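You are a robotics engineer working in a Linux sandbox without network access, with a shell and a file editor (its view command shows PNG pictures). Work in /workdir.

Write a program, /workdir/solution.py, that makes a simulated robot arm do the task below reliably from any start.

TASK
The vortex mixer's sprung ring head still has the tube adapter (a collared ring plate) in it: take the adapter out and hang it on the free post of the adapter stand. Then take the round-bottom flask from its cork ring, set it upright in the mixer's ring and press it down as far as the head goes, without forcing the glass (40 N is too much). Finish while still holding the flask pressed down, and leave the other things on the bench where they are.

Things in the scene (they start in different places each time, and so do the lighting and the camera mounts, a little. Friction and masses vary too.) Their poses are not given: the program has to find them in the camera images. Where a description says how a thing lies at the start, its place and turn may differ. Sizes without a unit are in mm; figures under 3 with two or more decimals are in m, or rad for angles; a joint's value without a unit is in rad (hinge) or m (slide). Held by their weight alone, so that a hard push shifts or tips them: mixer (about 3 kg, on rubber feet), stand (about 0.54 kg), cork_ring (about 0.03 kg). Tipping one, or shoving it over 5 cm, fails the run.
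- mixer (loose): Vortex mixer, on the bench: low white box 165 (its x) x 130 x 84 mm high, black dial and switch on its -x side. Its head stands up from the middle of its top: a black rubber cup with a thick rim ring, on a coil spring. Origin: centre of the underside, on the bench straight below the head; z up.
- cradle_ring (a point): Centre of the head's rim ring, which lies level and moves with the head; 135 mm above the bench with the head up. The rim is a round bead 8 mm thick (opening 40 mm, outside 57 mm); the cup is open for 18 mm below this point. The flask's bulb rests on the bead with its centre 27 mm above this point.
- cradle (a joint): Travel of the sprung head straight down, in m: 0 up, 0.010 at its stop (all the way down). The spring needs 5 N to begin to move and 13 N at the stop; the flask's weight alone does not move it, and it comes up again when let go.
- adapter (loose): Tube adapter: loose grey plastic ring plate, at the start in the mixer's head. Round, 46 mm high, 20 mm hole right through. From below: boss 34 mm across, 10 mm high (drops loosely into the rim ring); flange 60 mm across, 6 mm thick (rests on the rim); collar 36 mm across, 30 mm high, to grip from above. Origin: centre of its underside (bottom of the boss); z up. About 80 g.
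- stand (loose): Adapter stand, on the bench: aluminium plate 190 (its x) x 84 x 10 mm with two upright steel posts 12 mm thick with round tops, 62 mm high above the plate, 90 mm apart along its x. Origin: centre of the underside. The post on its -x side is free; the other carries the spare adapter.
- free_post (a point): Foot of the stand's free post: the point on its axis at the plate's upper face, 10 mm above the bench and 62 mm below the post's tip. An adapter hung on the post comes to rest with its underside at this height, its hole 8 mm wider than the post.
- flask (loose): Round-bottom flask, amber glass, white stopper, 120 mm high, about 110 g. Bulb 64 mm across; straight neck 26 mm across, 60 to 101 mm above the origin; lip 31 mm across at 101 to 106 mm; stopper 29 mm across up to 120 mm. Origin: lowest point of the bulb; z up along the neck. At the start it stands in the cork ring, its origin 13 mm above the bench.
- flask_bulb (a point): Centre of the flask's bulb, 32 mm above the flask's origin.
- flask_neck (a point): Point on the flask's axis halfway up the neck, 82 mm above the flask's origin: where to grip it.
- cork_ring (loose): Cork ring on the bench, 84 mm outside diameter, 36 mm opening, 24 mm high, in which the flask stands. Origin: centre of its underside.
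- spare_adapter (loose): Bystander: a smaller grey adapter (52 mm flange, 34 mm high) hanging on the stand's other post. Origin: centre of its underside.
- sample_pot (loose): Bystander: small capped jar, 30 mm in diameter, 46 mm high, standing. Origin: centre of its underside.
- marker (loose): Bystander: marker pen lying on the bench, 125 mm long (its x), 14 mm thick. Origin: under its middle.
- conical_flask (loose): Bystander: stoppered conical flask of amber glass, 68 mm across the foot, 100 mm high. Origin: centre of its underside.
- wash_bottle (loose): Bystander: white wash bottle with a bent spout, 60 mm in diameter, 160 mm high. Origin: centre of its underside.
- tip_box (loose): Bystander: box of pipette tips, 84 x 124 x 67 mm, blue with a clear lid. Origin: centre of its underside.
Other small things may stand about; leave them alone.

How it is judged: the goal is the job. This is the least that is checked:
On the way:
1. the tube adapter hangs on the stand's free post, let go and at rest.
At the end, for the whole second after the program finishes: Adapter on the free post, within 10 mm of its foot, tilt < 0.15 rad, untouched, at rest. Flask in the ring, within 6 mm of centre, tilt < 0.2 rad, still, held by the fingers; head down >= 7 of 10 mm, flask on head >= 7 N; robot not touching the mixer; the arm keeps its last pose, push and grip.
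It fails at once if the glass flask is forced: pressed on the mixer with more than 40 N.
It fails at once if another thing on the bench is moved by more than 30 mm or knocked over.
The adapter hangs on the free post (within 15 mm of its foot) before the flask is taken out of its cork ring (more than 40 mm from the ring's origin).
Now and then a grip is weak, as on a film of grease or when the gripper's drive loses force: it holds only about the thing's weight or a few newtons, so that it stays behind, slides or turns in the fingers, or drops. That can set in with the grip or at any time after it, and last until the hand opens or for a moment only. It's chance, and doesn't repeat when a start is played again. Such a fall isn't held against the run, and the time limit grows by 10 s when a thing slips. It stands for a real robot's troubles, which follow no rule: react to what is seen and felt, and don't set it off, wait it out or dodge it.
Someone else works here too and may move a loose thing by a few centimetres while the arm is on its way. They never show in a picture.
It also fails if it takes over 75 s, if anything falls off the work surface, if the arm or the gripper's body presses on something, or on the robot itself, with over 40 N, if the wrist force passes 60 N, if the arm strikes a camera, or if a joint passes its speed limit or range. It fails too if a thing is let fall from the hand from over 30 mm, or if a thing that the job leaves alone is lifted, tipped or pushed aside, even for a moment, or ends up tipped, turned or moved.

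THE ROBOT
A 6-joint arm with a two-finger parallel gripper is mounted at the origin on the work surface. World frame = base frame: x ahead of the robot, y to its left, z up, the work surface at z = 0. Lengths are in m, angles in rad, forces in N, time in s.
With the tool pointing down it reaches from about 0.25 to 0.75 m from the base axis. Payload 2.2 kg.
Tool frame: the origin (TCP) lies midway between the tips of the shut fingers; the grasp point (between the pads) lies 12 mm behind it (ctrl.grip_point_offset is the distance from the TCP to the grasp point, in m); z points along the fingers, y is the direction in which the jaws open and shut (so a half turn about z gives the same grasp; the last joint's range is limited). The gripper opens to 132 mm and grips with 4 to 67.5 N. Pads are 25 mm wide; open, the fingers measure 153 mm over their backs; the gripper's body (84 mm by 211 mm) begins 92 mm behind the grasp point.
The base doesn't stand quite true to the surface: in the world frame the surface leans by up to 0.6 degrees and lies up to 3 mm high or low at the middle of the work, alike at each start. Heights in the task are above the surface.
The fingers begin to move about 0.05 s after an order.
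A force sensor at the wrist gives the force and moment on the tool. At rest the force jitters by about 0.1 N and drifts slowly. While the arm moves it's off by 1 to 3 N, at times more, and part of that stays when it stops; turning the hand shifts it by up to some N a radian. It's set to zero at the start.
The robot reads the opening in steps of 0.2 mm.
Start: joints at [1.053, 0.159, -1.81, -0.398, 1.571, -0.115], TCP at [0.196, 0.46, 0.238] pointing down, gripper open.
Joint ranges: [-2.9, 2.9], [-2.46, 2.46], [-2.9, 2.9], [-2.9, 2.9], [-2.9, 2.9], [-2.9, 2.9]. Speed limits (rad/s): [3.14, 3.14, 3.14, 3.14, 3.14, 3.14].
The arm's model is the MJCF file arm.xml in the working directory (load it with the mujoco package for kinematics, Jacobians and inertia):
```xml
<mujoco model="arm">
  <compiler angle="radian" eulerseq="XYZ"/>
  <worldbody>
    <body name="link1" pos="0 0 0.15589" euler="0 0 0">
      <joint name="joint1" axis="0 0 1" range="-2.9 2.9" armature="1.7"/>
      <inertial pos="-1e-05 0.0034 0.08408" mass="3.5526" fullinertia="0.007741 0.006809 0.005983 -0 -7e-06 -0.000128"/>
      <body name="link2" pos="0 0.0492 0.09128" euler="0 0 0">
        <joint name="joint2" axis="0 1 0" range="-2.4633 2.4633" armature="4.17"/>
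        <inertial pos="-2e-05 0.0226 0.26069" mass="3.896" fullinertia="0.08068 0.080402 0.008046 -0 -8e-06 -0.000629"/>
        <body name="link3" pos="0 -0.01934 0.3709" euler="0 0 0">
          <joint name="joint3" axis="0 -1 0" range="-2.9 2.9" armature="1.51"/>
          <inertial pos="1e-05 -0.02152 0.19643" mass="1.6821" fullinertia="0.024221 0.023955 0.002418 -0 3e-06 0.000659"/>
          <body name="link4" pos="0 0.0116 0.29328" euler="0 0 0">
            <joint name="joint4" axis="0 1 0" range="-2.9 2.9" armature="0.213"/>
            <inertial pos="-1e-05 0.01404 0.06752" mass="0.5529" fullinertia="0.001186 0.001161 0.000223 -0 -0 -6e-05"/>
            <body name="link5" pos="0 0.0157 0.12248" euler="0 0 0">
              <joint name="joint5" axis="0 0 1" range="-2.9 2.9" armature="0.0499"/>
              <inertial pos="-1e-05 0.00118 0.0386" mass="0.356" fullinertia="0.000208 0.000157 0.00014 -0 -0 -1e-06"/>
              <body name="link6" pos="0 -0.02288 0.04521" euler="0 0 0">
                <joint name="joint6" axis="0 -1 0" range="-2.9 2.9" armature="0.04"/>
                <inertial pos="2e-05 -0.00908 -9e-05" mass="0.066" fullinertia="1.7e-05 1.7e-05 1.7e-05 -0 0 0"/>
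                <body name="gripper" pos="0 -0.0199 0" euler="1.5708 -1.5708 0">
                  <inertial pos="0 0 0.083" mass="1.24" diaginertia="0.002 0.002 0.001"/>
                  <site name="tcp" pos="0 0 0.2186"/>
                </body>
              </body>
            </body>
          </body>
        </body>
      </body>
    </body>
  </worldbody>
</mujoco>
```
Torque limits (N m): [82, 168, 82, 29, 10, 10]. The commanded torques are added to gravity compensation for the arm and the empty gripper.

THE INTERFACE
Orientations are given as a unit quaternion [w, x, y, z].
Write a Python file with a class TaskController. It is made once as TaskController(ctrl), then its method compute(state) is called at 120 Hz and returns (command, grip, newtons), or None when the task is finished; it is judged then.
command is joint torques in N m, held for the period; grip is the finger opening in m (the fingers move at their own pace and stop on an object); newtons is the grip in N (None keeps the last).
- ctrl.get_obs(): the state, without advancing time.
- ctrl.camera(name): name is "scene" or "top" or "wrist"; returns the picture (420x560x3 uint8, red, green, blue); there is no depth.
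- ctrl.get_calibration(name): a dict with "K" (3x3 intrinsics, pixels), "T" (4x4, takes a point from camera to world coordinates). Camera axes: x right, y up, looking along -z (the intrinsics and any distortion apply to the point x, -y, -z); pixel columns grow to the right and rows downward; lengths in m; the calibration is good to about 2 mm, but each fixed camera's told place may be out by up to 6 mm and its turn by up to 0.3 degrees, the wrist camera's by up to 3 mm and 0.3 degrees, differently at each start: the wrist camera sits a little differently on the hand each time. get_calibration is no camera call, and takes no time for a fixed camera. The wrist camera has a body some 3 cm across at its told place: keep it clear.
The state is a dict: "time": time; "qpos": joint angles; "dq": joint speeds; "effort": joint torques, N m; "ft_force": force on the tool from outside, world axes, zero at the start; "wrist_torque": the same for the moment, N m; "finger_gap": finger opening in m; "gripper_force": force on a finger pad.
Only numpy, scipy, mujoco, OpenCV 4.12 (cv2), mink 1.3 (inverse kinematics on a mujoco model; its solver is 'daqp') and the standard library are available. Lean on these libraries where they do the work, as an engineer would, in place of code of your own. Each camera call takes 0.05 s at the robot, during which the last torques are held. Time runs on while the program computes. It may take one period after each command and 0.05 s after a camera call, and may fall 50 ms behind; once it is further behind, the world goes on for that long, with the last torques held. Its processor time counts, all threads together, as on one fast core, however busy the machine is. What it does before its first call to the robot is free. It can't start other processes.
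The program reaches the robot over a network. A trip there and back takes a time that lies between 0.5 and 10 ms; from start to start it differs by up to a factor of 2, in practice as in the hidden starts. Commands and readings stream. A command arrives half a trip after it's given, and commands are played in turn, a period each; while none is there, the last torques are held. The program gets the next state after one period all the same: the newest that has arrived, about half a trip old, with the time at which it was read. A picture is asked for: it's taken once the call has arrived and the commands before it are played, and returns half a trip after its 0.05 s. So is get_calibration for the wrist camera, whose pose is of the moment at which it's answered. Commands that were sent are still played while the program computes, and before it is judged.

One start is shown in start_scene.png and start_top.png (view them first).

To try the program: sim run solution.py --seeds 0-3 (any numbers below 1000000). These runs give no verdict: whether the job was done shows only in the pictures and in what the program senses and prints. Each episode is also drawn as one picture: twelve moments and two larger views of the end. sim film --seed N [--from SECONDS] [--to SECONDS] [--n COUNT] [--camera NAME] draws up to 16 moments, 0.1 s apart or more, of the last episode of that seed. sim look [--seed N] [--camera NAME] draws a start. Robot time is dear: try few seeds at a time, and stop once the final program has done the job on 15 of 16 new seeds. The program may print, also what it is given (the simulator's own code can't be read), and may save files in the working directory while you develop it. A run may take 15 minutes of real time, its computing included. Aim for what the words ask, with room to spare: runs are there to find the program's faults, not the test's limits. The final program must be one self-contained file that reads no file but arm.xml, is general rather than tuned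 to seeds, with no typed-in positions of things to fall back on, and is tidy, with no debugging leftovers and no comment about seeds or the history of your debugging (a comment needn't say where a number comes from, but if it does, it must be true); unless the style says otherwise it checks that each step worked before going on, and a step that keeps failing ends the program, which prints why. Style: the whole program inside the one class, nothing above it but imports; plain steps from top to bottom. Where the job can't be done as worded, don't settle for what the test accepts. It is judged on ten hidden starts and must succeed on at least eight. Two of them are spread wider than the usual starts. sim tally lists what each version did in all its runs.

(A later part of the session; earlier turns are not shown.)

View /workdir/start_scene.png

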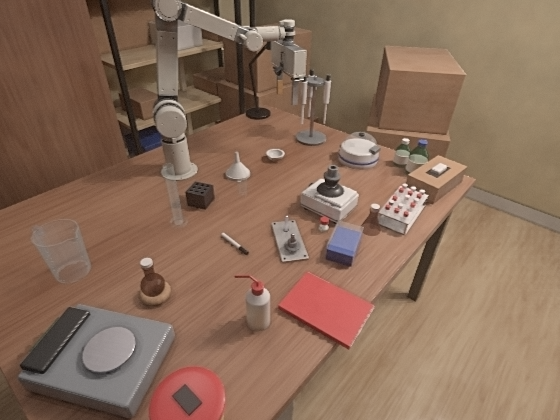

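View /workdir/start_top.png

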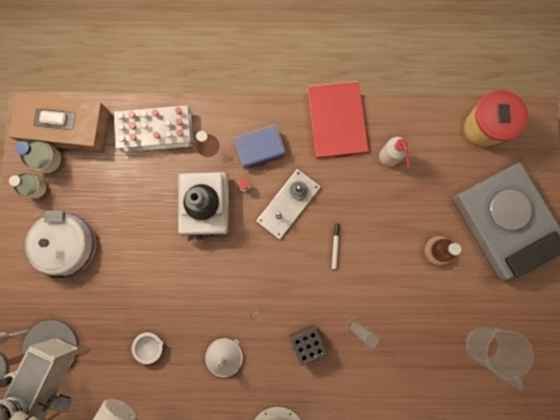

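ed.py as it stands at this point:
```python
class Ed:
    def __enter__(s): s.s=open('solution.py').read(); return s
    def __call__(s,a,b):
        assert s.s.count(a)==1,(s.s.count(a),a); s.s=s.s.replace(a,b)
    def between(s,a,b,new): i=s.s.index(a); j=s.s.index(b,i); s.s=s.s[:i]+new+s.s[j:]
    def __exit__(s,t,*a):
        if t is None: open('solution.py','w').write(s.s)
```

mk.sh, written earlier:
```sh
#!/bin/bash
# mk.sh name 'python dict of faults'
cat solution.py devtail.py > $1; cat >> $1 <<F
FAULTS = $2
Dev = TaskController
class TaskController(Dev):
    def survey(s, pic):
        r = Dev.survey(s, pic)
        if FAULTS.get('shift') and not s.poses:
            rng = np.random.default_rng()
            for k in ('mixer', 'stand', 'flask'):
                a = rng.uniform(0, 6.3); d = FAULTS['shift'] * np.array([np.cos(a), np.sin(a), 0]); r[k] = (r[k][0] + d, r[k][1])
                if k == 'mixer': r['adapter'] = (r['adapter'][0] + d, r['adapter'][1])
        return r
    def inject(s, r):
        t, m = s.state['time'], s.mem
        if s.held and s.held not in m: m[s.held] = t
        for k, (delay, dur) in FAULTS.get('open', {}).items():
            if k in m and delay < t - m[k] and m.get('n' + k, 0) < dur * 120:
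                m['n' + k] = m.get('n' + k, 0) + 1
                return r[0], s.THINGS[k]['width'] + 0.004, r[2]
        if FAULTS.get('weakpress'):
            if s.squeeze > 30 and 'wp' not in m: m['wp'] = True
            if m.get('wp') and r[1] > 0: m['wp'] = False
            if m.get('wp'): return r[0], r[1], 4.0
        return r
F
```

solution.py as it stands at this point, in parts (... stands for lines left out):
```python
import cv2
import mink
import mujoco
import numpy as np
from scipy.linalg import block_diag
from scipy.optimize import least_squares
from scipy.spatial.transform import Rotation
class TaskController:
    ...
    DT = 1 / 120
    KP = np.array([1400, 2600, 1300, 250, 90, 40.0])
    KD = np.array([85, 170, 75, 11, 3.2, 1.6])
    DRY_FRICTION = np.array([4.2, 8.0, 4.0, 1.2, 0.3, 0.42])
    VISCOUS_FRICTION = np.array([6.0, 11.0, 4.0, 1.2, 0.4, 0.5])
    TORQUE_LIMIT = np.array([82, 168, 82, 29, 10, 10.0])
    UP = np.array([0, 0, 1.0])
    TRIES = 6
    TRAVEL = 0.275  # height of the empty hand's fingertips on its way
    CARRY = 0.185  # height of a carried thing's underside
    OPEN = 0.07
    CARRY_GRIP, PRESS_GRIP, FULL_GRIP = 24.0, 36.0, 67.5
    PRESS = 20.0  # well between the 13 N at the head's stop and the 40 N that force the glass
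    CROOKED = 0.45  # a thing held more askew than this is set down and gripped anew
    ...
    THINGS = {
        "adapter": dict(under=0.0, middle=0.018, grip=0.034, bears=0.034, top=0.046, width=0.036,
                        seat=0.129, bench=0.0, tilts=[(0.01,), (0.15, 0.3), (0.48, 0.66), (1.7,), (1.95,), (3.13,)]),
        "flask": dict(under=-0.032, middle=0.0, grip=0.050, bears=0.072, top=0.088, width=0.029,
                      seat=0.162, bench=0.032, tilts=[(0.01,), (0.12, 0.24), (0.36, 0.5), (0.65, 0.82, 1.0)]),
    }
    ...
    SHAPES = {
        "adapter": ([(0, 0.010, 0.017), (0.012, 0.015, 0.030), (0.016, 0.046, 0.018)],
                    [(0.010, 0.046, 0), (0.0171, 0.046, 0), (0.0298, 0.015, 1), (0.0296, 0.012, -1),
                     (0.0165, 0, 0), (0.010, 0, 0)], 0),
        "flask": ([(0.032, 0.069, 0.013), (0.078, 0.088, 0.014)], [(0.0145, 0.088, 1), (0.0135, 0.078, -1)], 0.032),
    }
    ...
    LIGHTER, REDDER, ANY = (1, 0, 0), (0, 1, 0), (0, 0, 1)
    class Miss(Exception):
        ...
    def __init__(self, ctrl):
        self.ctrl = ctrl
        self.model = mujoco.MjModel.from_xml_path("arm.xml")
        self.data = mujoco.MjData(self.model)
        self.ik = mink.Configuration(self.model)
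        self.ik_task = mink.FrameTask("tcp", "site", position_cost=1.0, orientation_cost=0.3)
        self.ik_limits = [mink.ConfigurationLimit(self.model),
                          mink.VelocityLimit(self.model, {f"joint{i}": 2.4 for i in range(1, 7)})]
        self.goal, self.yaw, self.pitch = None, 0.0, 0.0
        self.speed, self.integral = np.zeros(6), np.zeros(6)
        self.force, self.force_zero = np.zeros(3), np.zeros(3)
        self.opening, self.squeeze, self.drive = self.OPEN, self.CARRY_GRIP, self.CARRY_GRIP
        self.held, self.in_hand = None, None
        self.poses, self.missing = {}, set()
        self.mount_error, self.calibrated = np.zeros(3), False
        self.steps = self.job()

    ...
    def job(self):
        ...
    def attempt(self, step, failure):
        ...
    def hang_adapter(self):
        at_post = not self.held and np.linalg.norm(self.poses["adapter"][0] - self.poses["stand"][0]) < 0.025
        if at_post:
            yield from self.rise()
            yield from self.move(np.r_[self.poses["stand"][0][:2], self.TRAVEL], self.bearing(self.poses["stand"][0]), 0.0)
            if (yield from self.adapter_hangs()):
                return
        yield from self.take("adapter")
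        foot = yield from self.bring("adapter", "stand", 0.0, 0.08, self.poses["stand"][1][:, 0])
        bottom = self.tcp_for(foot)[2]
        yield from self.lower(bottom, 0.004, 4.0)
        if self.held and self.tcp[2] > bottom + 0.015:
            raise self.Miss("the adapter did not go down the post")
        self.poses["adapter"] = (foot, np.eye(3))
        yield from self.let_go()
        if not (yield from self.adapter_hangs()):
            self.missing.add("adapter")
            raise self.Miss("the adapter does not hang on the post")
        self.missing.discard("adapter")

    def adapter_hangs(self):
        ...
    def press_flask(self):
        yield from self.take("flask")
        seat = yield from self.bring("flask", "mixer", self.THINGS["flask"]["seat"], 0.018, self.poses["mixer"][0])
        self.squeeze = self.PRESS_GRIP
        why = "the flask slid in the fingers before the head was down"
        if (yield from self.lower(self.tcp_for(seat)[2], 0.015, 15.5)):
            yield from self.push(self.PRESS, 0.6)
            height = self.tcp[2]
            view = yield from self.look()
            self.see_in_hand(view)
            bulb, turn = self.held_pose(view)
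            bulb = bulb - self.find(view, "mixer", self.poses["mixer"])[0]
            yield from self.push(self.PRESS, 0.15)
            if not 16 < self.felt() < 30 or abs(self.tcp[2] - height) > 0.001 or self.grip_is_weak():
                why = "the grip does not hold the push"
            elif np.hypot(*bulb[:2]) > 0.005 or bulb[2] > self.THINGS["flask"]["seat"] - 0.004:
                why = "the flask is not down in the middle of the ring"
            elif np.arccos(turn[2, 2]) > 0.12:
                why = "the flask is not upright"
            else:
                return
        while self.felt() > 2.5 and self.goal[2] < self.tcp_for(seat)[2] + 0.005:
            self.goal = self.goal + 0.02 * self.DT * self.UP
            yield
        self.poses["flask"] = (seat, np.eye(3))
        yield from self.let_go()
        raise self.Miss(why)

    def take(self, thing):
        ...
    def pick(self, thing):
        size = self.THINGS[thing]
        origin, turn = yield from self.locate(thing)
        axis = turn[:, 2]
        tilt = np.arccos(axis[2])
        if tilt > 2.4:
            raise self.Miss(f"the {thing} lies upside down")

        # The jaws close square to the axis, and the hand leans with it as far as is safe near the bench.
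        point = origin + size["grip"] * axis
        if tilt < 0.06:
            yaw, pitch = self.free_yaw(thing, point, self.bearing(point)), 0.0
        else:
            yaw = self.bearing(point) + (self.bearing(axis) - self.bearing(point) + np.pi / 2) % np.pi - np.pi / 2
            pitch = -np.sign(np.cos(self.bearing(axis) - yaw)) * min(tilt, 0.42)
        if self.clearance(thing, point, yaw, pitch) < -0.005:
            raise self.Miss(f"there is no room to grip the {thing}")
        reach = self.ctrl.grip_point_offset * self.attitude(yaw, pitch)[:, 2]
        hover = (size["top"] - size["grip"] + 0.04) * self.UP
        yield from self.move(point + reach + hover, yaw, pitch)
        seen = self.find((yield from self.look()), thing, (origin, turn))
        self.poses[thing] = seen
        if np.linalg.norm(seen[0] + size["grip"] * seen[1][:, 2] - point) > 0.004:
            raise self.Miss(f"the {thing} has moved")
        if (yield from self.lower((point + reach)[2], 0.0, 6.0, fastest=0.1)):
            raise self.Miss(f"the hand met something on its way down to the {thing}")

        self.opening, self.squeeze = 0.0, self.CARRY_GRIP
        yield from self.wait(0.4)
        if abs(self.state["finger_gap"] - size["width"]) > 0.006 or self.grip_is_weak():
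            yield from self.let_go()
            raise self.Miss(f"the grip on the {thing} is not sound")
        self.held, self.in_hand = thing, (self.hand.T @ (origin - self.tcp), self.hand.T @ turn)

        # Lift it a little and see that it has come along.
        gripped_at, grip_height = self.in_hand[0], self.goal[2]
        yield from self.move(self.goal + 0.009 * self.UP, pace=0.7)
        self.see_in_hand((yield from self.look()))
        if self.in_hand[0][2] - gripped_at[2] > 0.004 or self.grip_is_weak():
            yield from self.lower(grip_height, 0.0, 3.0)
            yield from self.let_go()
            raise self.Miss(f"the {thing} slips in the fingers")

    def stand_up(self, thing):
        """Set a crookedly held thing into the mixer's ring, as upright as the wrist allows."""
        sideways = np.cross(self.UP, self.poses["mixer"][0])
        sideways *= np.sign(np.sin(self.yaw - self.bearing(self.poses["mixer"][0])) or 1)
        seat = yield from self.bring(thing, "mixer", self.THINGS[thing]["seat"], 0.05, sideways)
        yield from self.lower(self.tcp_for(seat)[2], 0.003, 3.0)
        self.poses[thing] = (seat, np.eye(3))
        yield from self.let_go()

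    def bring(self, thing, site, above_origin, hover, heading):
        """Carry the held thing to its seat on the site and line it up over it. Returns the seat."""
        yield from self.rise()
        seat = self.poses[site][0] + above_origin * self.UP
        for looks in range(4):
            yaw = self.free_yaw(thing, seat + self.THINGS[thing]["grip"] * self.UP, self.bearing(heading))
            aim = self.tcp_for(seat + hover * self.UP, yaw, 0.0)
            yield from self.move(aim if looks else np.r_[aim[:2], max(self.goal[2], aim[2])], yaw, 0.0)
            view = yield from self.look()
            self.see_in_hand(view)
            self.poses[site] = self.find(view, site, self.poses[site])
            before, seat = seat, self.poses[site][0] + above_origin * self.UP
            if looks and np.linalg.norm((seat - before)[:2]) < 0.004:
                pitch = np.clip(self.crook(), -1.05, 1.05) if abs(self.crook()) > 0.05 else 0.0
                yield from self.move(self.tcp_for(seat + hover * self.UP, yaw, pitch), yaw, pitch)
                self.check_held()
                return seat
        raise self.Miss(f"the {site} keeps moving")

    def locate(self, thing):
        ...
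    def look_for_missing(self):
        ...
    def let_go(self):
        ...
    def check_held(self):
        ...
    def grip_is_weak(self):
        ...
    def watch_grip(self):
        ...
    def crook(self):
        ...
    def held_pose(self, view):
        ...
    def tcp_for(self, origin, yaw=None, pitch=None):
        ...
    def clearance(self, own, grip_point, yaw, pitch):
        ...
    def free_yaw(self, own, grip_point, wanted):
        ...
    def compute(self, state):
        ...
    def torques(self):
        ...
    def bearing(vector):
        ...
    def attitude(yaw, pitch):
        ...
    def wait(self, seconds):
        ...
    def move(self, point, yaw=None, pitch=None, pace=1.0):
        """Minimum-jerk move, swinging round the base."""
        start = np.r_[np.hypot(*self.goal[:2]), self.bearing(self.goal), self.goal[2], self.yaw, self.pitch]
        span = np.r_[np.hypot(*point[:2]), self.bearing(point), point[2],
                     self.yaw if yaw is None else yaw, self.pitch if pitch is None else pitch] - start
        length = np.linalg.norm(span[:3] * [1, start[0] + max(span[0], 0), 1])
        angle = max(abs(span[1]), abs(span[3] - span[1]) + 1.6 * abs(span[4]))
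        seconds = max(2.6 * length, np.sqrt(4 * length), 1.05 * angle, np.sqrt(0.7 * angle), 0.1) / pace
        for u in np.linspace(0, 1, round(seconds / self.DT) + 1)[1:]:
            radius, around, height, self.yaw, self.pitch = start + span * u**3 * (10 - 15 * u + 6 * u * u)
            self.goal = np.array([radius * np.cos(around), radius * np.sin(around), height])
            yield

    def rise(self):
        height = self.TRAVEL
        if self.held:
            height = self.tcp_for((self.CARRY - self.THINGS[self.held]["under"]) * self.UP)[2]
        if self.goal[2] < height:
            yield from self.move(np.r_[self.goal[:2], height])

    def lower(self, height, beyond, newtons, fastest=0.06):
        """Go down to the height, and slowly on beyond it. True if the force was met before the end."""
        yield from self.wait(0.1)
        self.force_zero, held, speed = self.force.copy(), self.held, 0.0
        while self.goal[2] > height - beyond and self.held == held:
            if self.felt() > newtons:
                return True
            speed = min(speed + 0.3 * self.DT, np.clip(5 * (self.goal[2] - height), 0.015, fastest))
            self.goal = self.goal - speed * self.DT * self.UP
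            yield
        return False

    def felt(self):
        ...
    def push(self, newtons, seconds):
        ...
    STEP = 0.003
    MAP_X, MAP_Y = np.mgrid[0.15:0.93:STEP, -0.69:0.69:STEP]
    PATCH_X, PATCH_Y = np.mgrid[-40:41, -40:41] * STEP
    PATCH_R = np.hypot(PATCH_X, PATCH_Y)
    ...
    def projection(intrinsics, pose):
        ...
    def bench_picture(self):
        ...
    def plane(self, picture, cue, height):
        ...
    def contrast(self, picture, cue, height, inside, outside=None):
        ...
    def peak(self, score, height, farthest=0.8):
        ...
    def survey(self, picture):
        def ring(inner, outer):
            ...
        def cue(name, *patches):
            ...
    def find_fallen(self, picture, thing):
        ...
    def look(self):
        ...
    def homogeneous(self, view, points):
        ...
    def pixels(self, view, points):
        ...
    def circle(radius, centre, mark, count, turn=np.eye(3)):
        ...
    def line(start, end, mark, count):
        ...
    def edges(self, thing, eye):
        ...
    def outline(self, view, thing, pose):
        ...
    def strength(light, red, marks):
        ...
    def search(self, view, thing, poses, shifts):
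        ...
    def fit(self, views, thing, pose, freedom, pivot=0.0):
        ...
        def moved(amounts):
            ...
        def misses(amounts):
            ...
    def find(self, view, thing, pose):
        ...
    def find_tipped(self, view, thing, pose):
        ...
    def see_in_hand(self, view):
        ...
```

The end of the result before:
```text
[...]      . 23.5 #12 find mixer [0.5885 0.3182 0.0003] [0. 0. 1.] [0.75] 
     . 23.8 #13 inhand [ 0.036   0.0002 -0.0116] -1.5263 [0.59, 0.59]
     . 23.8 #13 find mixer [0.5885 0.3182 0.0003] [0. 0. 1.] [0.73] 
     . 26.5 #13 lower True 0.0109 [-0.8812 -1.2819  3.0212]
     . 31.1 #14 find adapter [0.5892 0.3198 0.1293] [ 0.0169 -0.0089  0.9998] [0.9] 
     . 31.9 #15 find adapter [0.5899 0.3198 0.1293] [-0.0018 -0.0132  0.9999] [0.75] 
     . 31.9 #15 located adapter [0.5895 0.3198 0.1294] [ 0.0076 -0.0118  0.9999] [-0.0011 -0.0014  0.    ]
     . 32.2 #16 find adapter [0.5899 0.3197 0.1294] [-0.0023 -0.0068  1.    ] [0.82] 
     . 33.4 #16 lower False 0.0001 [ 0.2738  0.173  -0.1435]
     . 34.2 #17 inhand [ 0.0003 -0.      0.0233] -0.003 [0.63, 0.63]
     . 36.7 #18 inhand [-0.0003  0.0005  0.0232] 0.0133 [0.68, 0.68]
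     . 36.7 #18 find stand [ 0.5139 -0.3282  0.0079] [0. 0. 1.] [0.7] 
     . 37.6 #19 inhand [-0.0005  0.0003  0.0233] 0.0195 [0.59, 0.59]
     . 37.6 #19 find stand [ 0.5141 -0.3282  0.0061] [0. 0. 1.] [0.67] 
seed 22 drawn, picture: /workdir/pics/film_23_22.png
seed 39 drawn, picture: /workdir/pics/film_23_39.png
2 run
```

```bash
cd /workdir; sim film --seed 39 --from 22 --to 38.4 --n 16
```

```text
picture: /workdir/pics/part_0_39.png
```

View /workdir/pics/part_0_39.png

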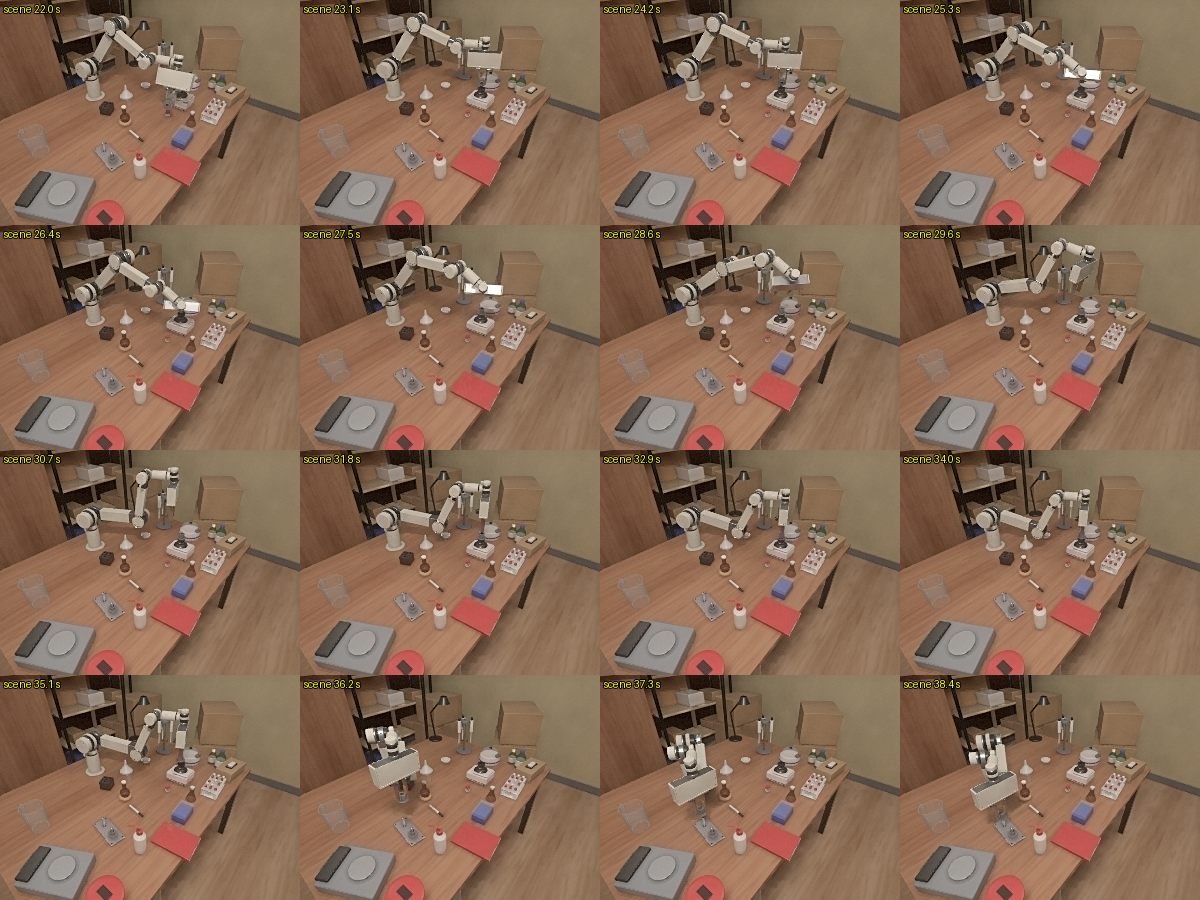

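```bash
cd /workdir; grep -A2 "WEAK" log5.txt | head -9; python - <<'E'
from ed import Ed
with Ed() as rep:
    rep('''        self.data = mujoco.MjData(self.model)
''','''        self.model.joint("joint3").range[1] = -0.3  # the elbow stays up
        self.model.joint("joint5").range[0] = 0.25  # the wrist does not flip
        self.data = mujoco.MjData(self.model)
''')
    rep("- point) > 0.004:","- point) > 0.008:")
    rep('''        if self.goal[2] < height:
            yield from self.move(np.r_[self.goal[:2], height])
''','''        if self.goal[2] < height:
            yield from self.move(np.r_[self.goal[:2], height])
        if self.pitch:
            yield from self.move(self.goal, pitch=0.0)
''')
    rep("    def rise(self):\n",'    def rise(self):\n        """Go straight up, clear of everything on the bench, and level the hand."""\n')
    rep('''            self.goal = np.array([radius * np.cos(around), radius * np.sin(around), height])
            yield
''','''            self.goal = np.array([radius * np.cos(around), radius * np.sin(around), height])
            yield
        if np.linalg.norm(self.tcp - self.goal) > 0.015:
            raise self.Miss("the hand did not get to its goal")
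''')
E
cat > kin.py <<'E'
import numpy as np,solution,mujoco
np.set_printoptions(precision=2,suppress=True,linewidth=200)
def trial(moves):
    t=solution.TaskController(None);q=np.array([1.053,.159,-1.81,-.398,1.571,-.115]);rec=[]
    def g():
        for m in moves: yield from t.move(np.array(m[0]),*m[1:])
    t.steps=g();st=dict(time=0,qpos=q,dq=q*0,ft_force=np.zeros(3),finger_gap=.07,gripper_force=0)
    while t.compute(st) is not None:
        st=dict(st,qpos=t.ik.q.copy(),dq=t.speed);rec.append(np.r_[t.ik.q,abs(t.speed).max(),np.linalg.norm(t.tcp-t.goal),t.data.xpos[4][2]])
    R=np.array(rec);return 'q3max %.2f q5 %.2f..%.2f |q6| %.2f |q4| %.2f v %.2f enderr %.4f j4z %.2f'%(R[:,2].max(),R[:,4].min(),R[:,4].max(),abs(R[:,5]).max(),abs(R[:,3]).max(),R[:,6].max(),R[-1,7],R[:,8].min())
for r in(.38,.5,.65,.74,.77):
  b=.4;P=lambda z,rr=r:[rr*np.cos(b),rr*np.sin(b),z]
  print(r,'plain',trial([(P(.275,r-.06),b+.7),(P(.275,r-.06),b-.7),(P(.21),b),(P(.285),b),(P(.03),b)]))
  for y in(1.57,-1.57):
    for p in(1.05,-1.05):print('   ',y,p,trial([(P(.24),b+y,0),(P(.2),b+y,p),(P(.16),),(P(.275),),(P(.275),None,0.),(P(.275,r-.08),b)]))
  for y,p in((0,.42),(0,-.42),(1.57,.42)):print('   low',y,p,trial([(P(.21),b,0),(P(.07),b+y,p),(P(.012),),(P(.21),),(P(.21),None,0.)]))
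E
python kin.py
```

```text
     . 7.4 #4 WEAK adapter 14.7565 67.5
     . 7.8 #5 inhand [-0.0005  0.0007  0.0233] 0.0095 [0.66, 0.66]
     . 8.4 #5 lower False 0.0006 [-0.3442 -0.024   1.8473]
--
     . 24.7 #15 WEAK flask 17.2699 67.5
     . 25.1 #16 inhand [-0.0005  0.0009  0.0382] 0.006 [0.62, 0.63]
     . 25.7 #16 lower False 0.0008 [0.1576 0.3779 1.5139]
--
     . 34.4 #22 WEAK flask 3.8232 67.5
0.38 plain q3max -1.81 q5 1.57..1.57 |q6| 0.88 |q4| 1.41 v 2.31 enderr 0.0000 j4z 0.29
    1.57 1.05 q3max -1.75 q5 1.57..2.32 |q6| 2.58 |q4| 0.52 v 1.82 enderr 0.0000 j4z 0.41
    1.57 -1.05 q3max -1.81 q5 0.65..1.57 |q6| 1.72 |q4| 0.46 v 1.82 enderr 0.0000 j4z 0.39
    -1.57 1.05 q3max -1.81 q5 0.65..1.57 |q6| 2.29 |q4| 0.46 v 1.83 enderr 0.0000 j4z 0.39
    -1.57 -1.05 q3max -1.75 q5 1.57..2.32 |q6| 1.42 |q4| 0.52 v 1.83 enderr 0.0000 j4z 0.41
Giving up: the hand did not get to its goal.
   low 0 0.42 q3max -1.81 q5 1.57..1.65 |q6| 0.20 |q4| 1.98 v 2.40 enderr 0.0219 j4z 0.29
   low 0 -0.42 q3max -1.77 q5 1.52..1.57 |q6| 0.15 |q4| 0.62 v 1.55 enderr 0.0000 j4z 0.32
   low 1.57 0.42 q3max -1.81 q5 1.57..1.95 |q6| 2.02 |q4| 1.24 v 2.02 enderr 0.0000 j4z 0.28
0.5 plain q3max -1.69 q5 1.57..1.57 |q6| 0.83 |q4| 1.13 v 1.79 enderr 0.0000 j4z 0.29
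    1.57 1.05 q3max -1.46 q5 1.57..2.42 |q6| 2.44 |q4| 0.46 v 1.78 enderr 0.0000 j4z 0.40
    1.57 -1.05 q3max -1.60 q5 0.60..1.57 |q6| 1.68 |q4| 0.45 v 1.78 enderr 0.0000 j4z 0.37
    -1.57 1.05 q3max -1.61 q5 0.60..1.57 |q6| 2.16 |q4| 0.45 v 1.81 enderr 0.0000 j4z 0.37
    -1.57 -1.05 q3max -1.45 q5 1.57..2.42 |q6| 1.46 |q4| 0.46 v 1.81 enderr 0.0000 j4z 0.40
   low 0 0.42 q3max -1.81 q5 1.57..1.63 |q6| 0.13 |q4| 2.20 v 2.40 enderr 0.0000 j4z 0.18
   low 0 -0.42 q3max -1.33 q5 1.53..1.57 |q6| 0.11 |q4| 0.50 v 1.84 enderr 0.0000 j4z 0.32
   low 1.57 0.42 q3max -1.81 q5 1.57..1.97 |q6| 1.92 |q4| 1.03 v 1.47 enderr 0.0000 j4z 0.27
0.65 plain q3max -1.11 q5 1.57..1.57 |q6| 0.80 |q4| 0.79 v 1.79 enderr 0.0000 j4z 0.29
    1.57 1.05 q3max -0.86 q5 1.57..2.49 |q6| 2.30 |q4| 0.57 v 1.77 enderr 0.0000 j4z 0.39
    1.57 -1.05 q3max -1.04 q5 0.57..1.57 |q6| 1.66 |q4| 0.40 v 1.77 enderr 0.0000 j4z 0.36
    -1.57 1.05 q3max -1.04 q5 0.57..1.57 |q6| 2.05 |q4| 0.40 v 1.81 enderr 0.0000 j4z 0.36
    -1.57 -1.05 q3max -0.85 q5 1.57..2.49 |q6| 1.48 |q4| 0.57 v 1.81 enderr 0.0000 j4z 0.39
   low 0 0.42 q3max -1.31 q5 1.57..1.61 |q6| 0.11 |q4| 1.69 v 2.40 enderr 0.0000 j4z 0.18
   low 0 -0.42 q3max -0.30 q5 1.54..1.57 |q6| 0.11 |q4| 0.67 v 2.40 enderr 0.0000 j4z 0.32
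   low 1.57 0.42 q3max -1.27 q5 1.57..1.98 |q6| 1.84 |q4| 0.80 v 1.41 enderr 0.0000 j4z 0.27
0.74 plain q3max -0.50 q5 1.57..1.57 |q6| 0.78 |q4| 0.53 v 1.79 enderr 0.0000 j4z 0.29
    1.57 1.05 q3max -0.30 q5 1.57..2.52 |q6| 2.23 |q4| 0.72 v 1.77 enderr 0.0000 j4z 0.38
    1.57 -1.05 q3max -0.37 q5 0.56..1.57 |q6| 1.65 |q4| 0.51 v 1.77 enderr 0.0000 j4z 0.35
    -1.57 1.05 q3max -0.38 q5 0.56..1.57 |q6| 2.00 |q4| 0.50 v 1.83 enderr 0.0000 j4z 0.35
    -1.57 -1.05 q3max -0.30 q5 1.57..2.52 |q6| 1.49 |q4| 0.72 v 1.83 enderr 0.0000 j4z 0.38
   low 0 0.42 q3max -0.80 q5 1.57..1.61 |q6| 0.11 |q4| 1.43 v 2.40 enderr 0.0000 j4z 0.18
Giving up: the hand did not get to its goal.
   low 0 -0.42 q3max -0.30 q5 1.55..1.57 |q6| 0.11 |q4| 0.40 v 2.40 enderr 0.0225 j4z 0.37
   low 1.57 0.42 q3max -0.76 q5 1.57..1.98 |q6| 1.81 |q4| 0.60 v 1.39 enderr 0.0000 j4z 0.27
0.77 plain q3max -0.30 q5 1.57..1.57 |q6| 0.78 |q4| 0.42 v 2.34 enderr 0.0000 j4z 0.29
Giving up: the hand did not get to its goal.
    1.57 1.05 q3max -0.30 q5 1.57..2.54 |q6| 2.19 |q4| 0.62 v 1.70 enderr 0.0153 j4z 0.37
    1.57 -1.05 q3max -0.30 q5 0.55..1.57 |q6| 1.65 |q4| 0.44 v 1.77 enderr 0.0000 j4z 0.35
    -1.57 1.05 q3max -0.30 q5 0.55..1.57 |q6| 1.98 |q4| 0.44 v 1.79 enderr 0.0000 j4z 0.35
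Giving up: the hand did not get to its goal.
    -1.57 -1.05 q3max -0.30 q5 1.57..2.54 |q6| 1.50 |q4| 0.62 v 1.78 enderr 0.0155 j4z 0.37
   low 0 0.42 q3max -0.54 q5 1.57..1.61 |q6| 0.11 |q4| 1.34 v 2.40 enderr 0.0000 j4z 0.18
Giving up: the hand did not get to its goal.
   low 0 -0.42 q3max -0.30 q5 1.55..1.57 |q6| 0.11 |q4| 0.40 v 2.40 enderr 0.0369 j4z 0.36
   low 1.57 0.42 q3max -0.48 q5 1.57..1.98 |q6| 1.80 |q4| 0.52 v 1.40 enderr 0.0000 j4z 0.27
```

```bash
cd /workdir; python - <<'E'
from ed import Ed
with Ed() as rep:
    rep("while self.goal[2] > height - beyond and self.held == held:","while min(self.tcp[2], self.goal[2] + 0.006) > height - beyond and self.held == held:")
    rep("self.tcp_for(seat)[2], 0.015, 15.5","self.tcp_for(seat)[2], 0.016, 15.5")
    rep("[1, start[0] + max(span[0], 0), 1]","[1, start[0] + max(span[0], 0), 1.2]")
    rep.between("        sideways = np.cross","        yield from self.lower(self.tcp_for(seat)[2], 0.003",'''        # The hand leans sideways, where the wrist has the most range, with the camera away from the forearm.
        outwards = self.bearing(self.poses["mixer"][0])
        yaw = outwards + np.copysign(1.15 if self.crook() > 0 else 1.57, self.yaw - self.bearing(self.goal))
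        seat = yield from self.bring(thing, "mixer", self.THINGS[thing]["seat"], 0.05, yaw)
''')
    rep("above_origin, hover, heading):","above_origin, hover, wanted_yaw):")
    rep("self.bearing(heading))","wanted_yaw)")
    rep('0.08, self.poses["stand"][1][:, 0])','0.08, self.bearing(self.poses["stand"][1][:, 0]))')
    rep('''        seat = yield from self.bring("flask", "mixer", self.THINGS["flask"]["seat"], 0.018, self.poses["mixer"][0])
''','''        in_ring = self.THINGS["flask"]["seat"]
        seat = yield from self.bring("flask", "mixer", in_ring, 0.018, self.bearing(self.poses["mixer"][0]))
''')
    rep('bulb[2] > self.THINGS["flask"]["seat"] - 0.004','bulb[2] > in_ring - 0.004')
E
sed -i 's/(P(.24),b+y,0),(P(.2),b+y,p)/(P(.24),b+y*(.73 if p>0 else 1),0),(P(.2),None,p)/; s/in(.38,.5,.65,.74,.77)/in(.42,.6,.74)/' kin.py; python kin.py | grep -v low
./mk.sh dev_a.py "dict(open={'adapter': (1.55, 0.1)})"; ./mk.sh dev_b.py "dict(open={'adapter': (1.7, 0.02), 'flask': (2.0, 0.04)})"; sim run dev_b.py --seeds 14,15 > log7.txt; grep -v "find adapter\|find flask" log7.txt; sim run dev_a.py --seeds 39 > log8.txt; grep -v "inhand\|find" log8.txt
```

```text
0.42 plain q3max -1.81 q5 1.57..1.57 |q6| 0.86 |q4| 1.31 v 1.87 enderr 0.0000 j4z 0.29
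    1.57 1.05 q3max -1.81 q5 1.57..2.55 |q6| 2.11 |q4| 0.58 v 1.75 enderr 0.0000 j4z 0.36
    1.57 -1.05 q3max -1.81 q5 0.63..1.57 |q6| 1.71 |q4| 0.47 v 1.81 enderr 0.0000 j4z 0.38
    -1.57 1.05 q3max -1.81 q5 0.52..1.57 |q6| 1.55 |q4| 1.43 v 1.84 enderr 0.0000 j4z 0.29
    -1.57 -1.05 q3max -1.66 q5 1.57..2.36 |q6| 1.43 |q4| 0.49 v 1.82 enderr 0.0000 j4z 0.41
0.6 plain q3max -1.34 q5 1.57..1.57 |q6| 0.81 |q4| 0.91 v 1.79 enderr 0.0000 j4z 0.29
    1.57 1.05 q3max -1.36 q5 1.57..2.62 |q6| 1.71 |q4| 0.85 v 1.77 enderr 0.0000 j4z 0.31
    1.57 -1.05 q3max -1.26 q5 0.58..1.57 |q6| 1.67 |q4| 0.40 v 1.77 enderr 0.0000 j4z 0.36
    -1.57 1.05 q3max -1.36 q5 0.54..1.57 |q6| 1.29 |q4| 1.37 v 1.81 enderr 0.0000 j4z 0.25
    -1.57 -1.05 q3max -1.10 q5 1.57..2.47 |q6| 1.47 |q4| 0.50 v 1.81 enderr 0.0000 j4z 0.39
0.74 plain q3max -0.50 q5 1.57..1.57 |q6| 0.78 |q4| 0.53 v 1.79 enderr 0.0000 j4z 0.29
    1.57 1.05 q3max -0.55 q5 1.57..2.62 |q6| 1.51 |q4| 0.79 v 1.78 enderr 0.0000 j4z 0.28
    1.57 -1.05 q3max -0.37 q5 0.56..1.57 |q6| 1.65 |q4| 0.51 v 1.77 enderr 0.0000 j4z 0.35
    -1.57 1.05 q3max -0.55 q5 0.55..1.57 |q6| 1.21 |q4| 1.13 v 1.81 enderr 0.0000 j4z 0.24
    -1.57 -1.05 q3max -0.30 q5 1.57..2.52 |q6| 1.49 |q4| 0.72 v 1.83 enderr 0.0000 j4z 0.38
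Giving up: the hand did not get to its goal.
seed 14: ran (26.71 s, 0.68 s of it while the program computed)
  peaks (forces smoothed over 0.04 s; joint_speed as a share of its limit): {'wrist_N': 22.34, 'joint_speed': 0.57}
  printed:
     . 5.3 #3 located adapter [0.4732 0.2002 0.1305] [ 0.0078 -0.0081  0.9999] [ 0.0008 -0.0007  0.    ]
     . 6.9 #4 lower False -0.0001 [-0.2468 -0.01   -0.1452]
     . 7.8 #5 inhand [-0.0006  0.0003  0.0214] 0.0131 [0.72, 0.72]
     . 9.0 #5 WEAK adapter 0.0 67.5
     . 9.1 #5 weak over adapter 51.466 66.1267
     . 9.3 #6 inhand [-0.001   0.0026  0.0376] 0.0254 [0.22, 0.58]
     . 9.3 #6 find stand [ 0.4697 -0.0016  0.0097] [0. 0. 1.] [0.76] 
     . 10.2 #7 inhand [-0.0018  0.002   0.0372] 0.049 [0.57, 0.57]
     . 10.2 #7 find stand [ 0.4698 -0.0018  0.0074] [0. 0. 1.] [0.7] 
     . 12.0 #7 lower True 0.0052 [-2.0358 -0.3505  4.5484]
     . 13.1 #8 find stand [ 0.4692 -0.0018  0.0097] [0. 0. 1.] [0.93] 
     . 16.3 #10 located flask [ 0.5925 -0.3647  0.043 ] [ 0.0088 -0.0054  0.9999] [ 0.0008 -0.0007  0.    ]
     . 18.5 #11 lower False -0.0 [ 0.0203 -0.2133 -0.1621]
     . 19.3 #12 inhand [-0.0014  0.0005  0.0374] 0.0183 [0.7, 0.72]
     . 20.9 #12 WEAK flask 7.0792 67.5
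     . 21.0 #12 weak over flask 40.2074 66.6896
     . 22.2 #13 inhand [0.0005 0.0016 0.0514] -0.0078 [0.39, 0.66]
     . 22.2 #13 find mixer [0.4738 0.2006 0.0015] [0. 0. 1.] [0.72] 
     . 22.7 #14 inhand [0.0001 0.0016 0.0513] -0.0027 [0.7, 0.7]
     . 22.7 #14 find mixer [0.4738 0.2005 0.0015] [0. 0. 1.] [0.72] 
     . 24.5 #14 lower True -0.0113 [-3.6015 -0.574  15.9889]
     . 25.3 #15 inhand [-0.0006  0.0014  0.0511] 0.0071 [0.6, 0.6]
     . 25.3 #15 find mixer [0.4739 0.2004 0.0015] [0. 0. 1.] [0.7] 
    Done: the adapter hangs on its post and the flask is pressed down.
    /workdir/data/run_1799222888573266531.pkl F [-4.4037 -1.0255 23.0626]
seed 15: ran (32.59 s, 0.62 s of it while the program computed)
  peaks (forces smoothed over 0.04 s; joint_speed as a share of its limit): {'wrist_N': 20.85, 'joint_speed': 0.57}
  printed:
     . 5.6 #3 located adapter [ 0.5597 -0.024   0.1306] [ 0.0099 -0.005   0.9999] [0.0002 0.0026 0.    ]
     . 7.2 #4 lower False -0.0 [ 0.2877 -0.1617 -0.1376]
     . 8.0 #4 WEAK adapter 17.9727 67.5
     . 8.1 #5 inhand [-0.0005  0.0002  0.0232] 0.0118 [0.66, 0.68]
     . 8.1 #5 weak over adapter 67.7454 65.3127
     . 8.3 #5 lower True 0.0069 [-2.1244  0.2353  3.2572]
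    At 8.6 s: the adapter slips in the fingers.
     . 11.0 #7 located adapter [ 0.56   -0.0239  0.1304] [ 0.0085 -0.0055  0.9999] [0.0002 0.0026 0.    ]
     . 12.5 #8 lower False -0.0001 [-0.067   0.2388  0.1496]
     . 13.4 #9 inhand [-0.0004  0.0003  0.0232] 0.0082 [0.62, 0.62]
     . 15.3 #10 inhand [-0.0009  0.0004  0.0225] 0.0219 [0.52, 0.52]
     . 15.3 #10 find stand [0.4771 0.3403 0.0128] [0. 0. 1.] [0.74] 
     . 16.3 #11 inhand [-0.0007  0.0001  0.0223] 0.0164 [0.52, 0.52]
     . 16.3 #11 find stand [0.4775 0.3407 0.011 ] [0. 0. 1.] [0.68] 
     . 18.3 #11 lower True 0.0011 [-1.0729 -1.0198  5.0233]
     . 19.4 #12 find stand [0.4773 0.3407 0.0111] [0. 0. 1.] [0.95] 
     . 23.1 #14 located flask [ 0.4858 -0.2216  0.044 ] [ 0.0125 -0.0081  0.9999] [0.0002 0.0026 0.    ]
     . 25.2 #15 lower False -0.0001 [-0.1341  0.0104 -0.0737]
     . 26.0 #16 inhand [-0.0008  0.0005  0.0378] 0.0113 [0.69, 0.63]
     . 27.6 #16 WEAK flask 7.096 67.5
     . 27.7 #16 weak over flask 40.1209 66.694
     . 28.0 #17 inhand [-0.0004 -0.0009  0.0503] 0.0056 [0.44, 0.58]
     . 28.0 #17 find mixer [ 0.559  -0.0229  0.0014] [0. 0. 1.] [0.73] 
     . 28.6 #18 inhand [-0.0004 -0.0009  0.0504] 0.0054 [0.65, 0.65]
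     . 28.6 #18 find mixer [ 0.5593 -0.0229  0.0014] [0. 0. 1.] [0.73] 
     . 30.4 #18 lower True -0.0116 [-3.2942  0.4302 15.7752]
     . 31.1 #19 inhand [-0.0018 -0.0013  0.05  ] 0.0259 [0.59, 0.59]
     . 31.1 #19 find mixer [ 0.5595 -0.023   0.0014] [0. 0. 1.] [0.69] 
    Done: the adapter hangs on its post and the flask is pressed down.
    /workdir/data/run_1799222888573281021.pkl F [-4.0558  0.4749 21.4478]
seed 14 drawn, picture: /workdir/pics/film_25_14.png
seed 15 drawn, picture: /workdir/pics/film_25_15.png
2 run
seed 39: ran (55.28 s, 1.64 s of it while the program computed)
  peaks (forces smoothed over 0.04 s; joint_speed as a share of its limit): {'wrist_N': 20.59, 'joint_speed': 0.57}
  printed:
     . 5.3 #3 located adapter [0.5886 0.3187 0.1293] [ 0.0049 -0.0101  0.9999] [-0.0011 -0.0014  0.    ]
     . 6.9 #4 lower False -0.0001 [-0.1004  0.0547  0.2465]
     . 8.9 #5 WEAK adapter 2.6204 67.5
     . 9.1 #5 weak over None 0.0 24.0
    At 10.3 s: the thing has dropped from the fingers.
     . 13.8 #7 fallen [0.657 0.123 0.   ]
     . 17.2 #9 located adapter [0.6644 0.1052 0.0305] [-0.3258  0.8612 -0.3902] [-0.0011 -0.0014  0.    ]
     . 20.8 #10 lower False -0.0001 [ 0.1174 -0.218   0.9595]
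     . 27.2 #13 lower True 0.0134 [-1.1923 -0.7472  3.3947]
     . 32.7 #15 located adapter [0.5902 0.3193 0.1294] [ 0.0089 -0.0102  0.9999] [-0.0011 -0.0014  0.    ]
     . 34.3 #16 lower False -0.0 [-0.2396  0.1491 -0.2075]
     . 40.7 #19 lower True 0.0025 [-0.9044  1.33    4.2162]
     . 45.1 #22 located flask [ 0.427  -0.0827  0.0435] [ 0.0129 -0.0047  0.9999] [-0.0011 -0.0014  0.    ]
     . 47.2 #23 lower False -0.0001 [0.3574 0.0623 0.0151]
     . 53.0 #26 lower True -0.0111 [-2.833  -1.277  15.8116]
    Done: the adapter hangs on its post and the flask is pressed down.
    /workdir/data/run_1799223055499406280.pkl F [-3.241  -1.6435 21.5314]
seed 39 drawn, picture: /workdir/pics/film_26_39.png
1 run
```

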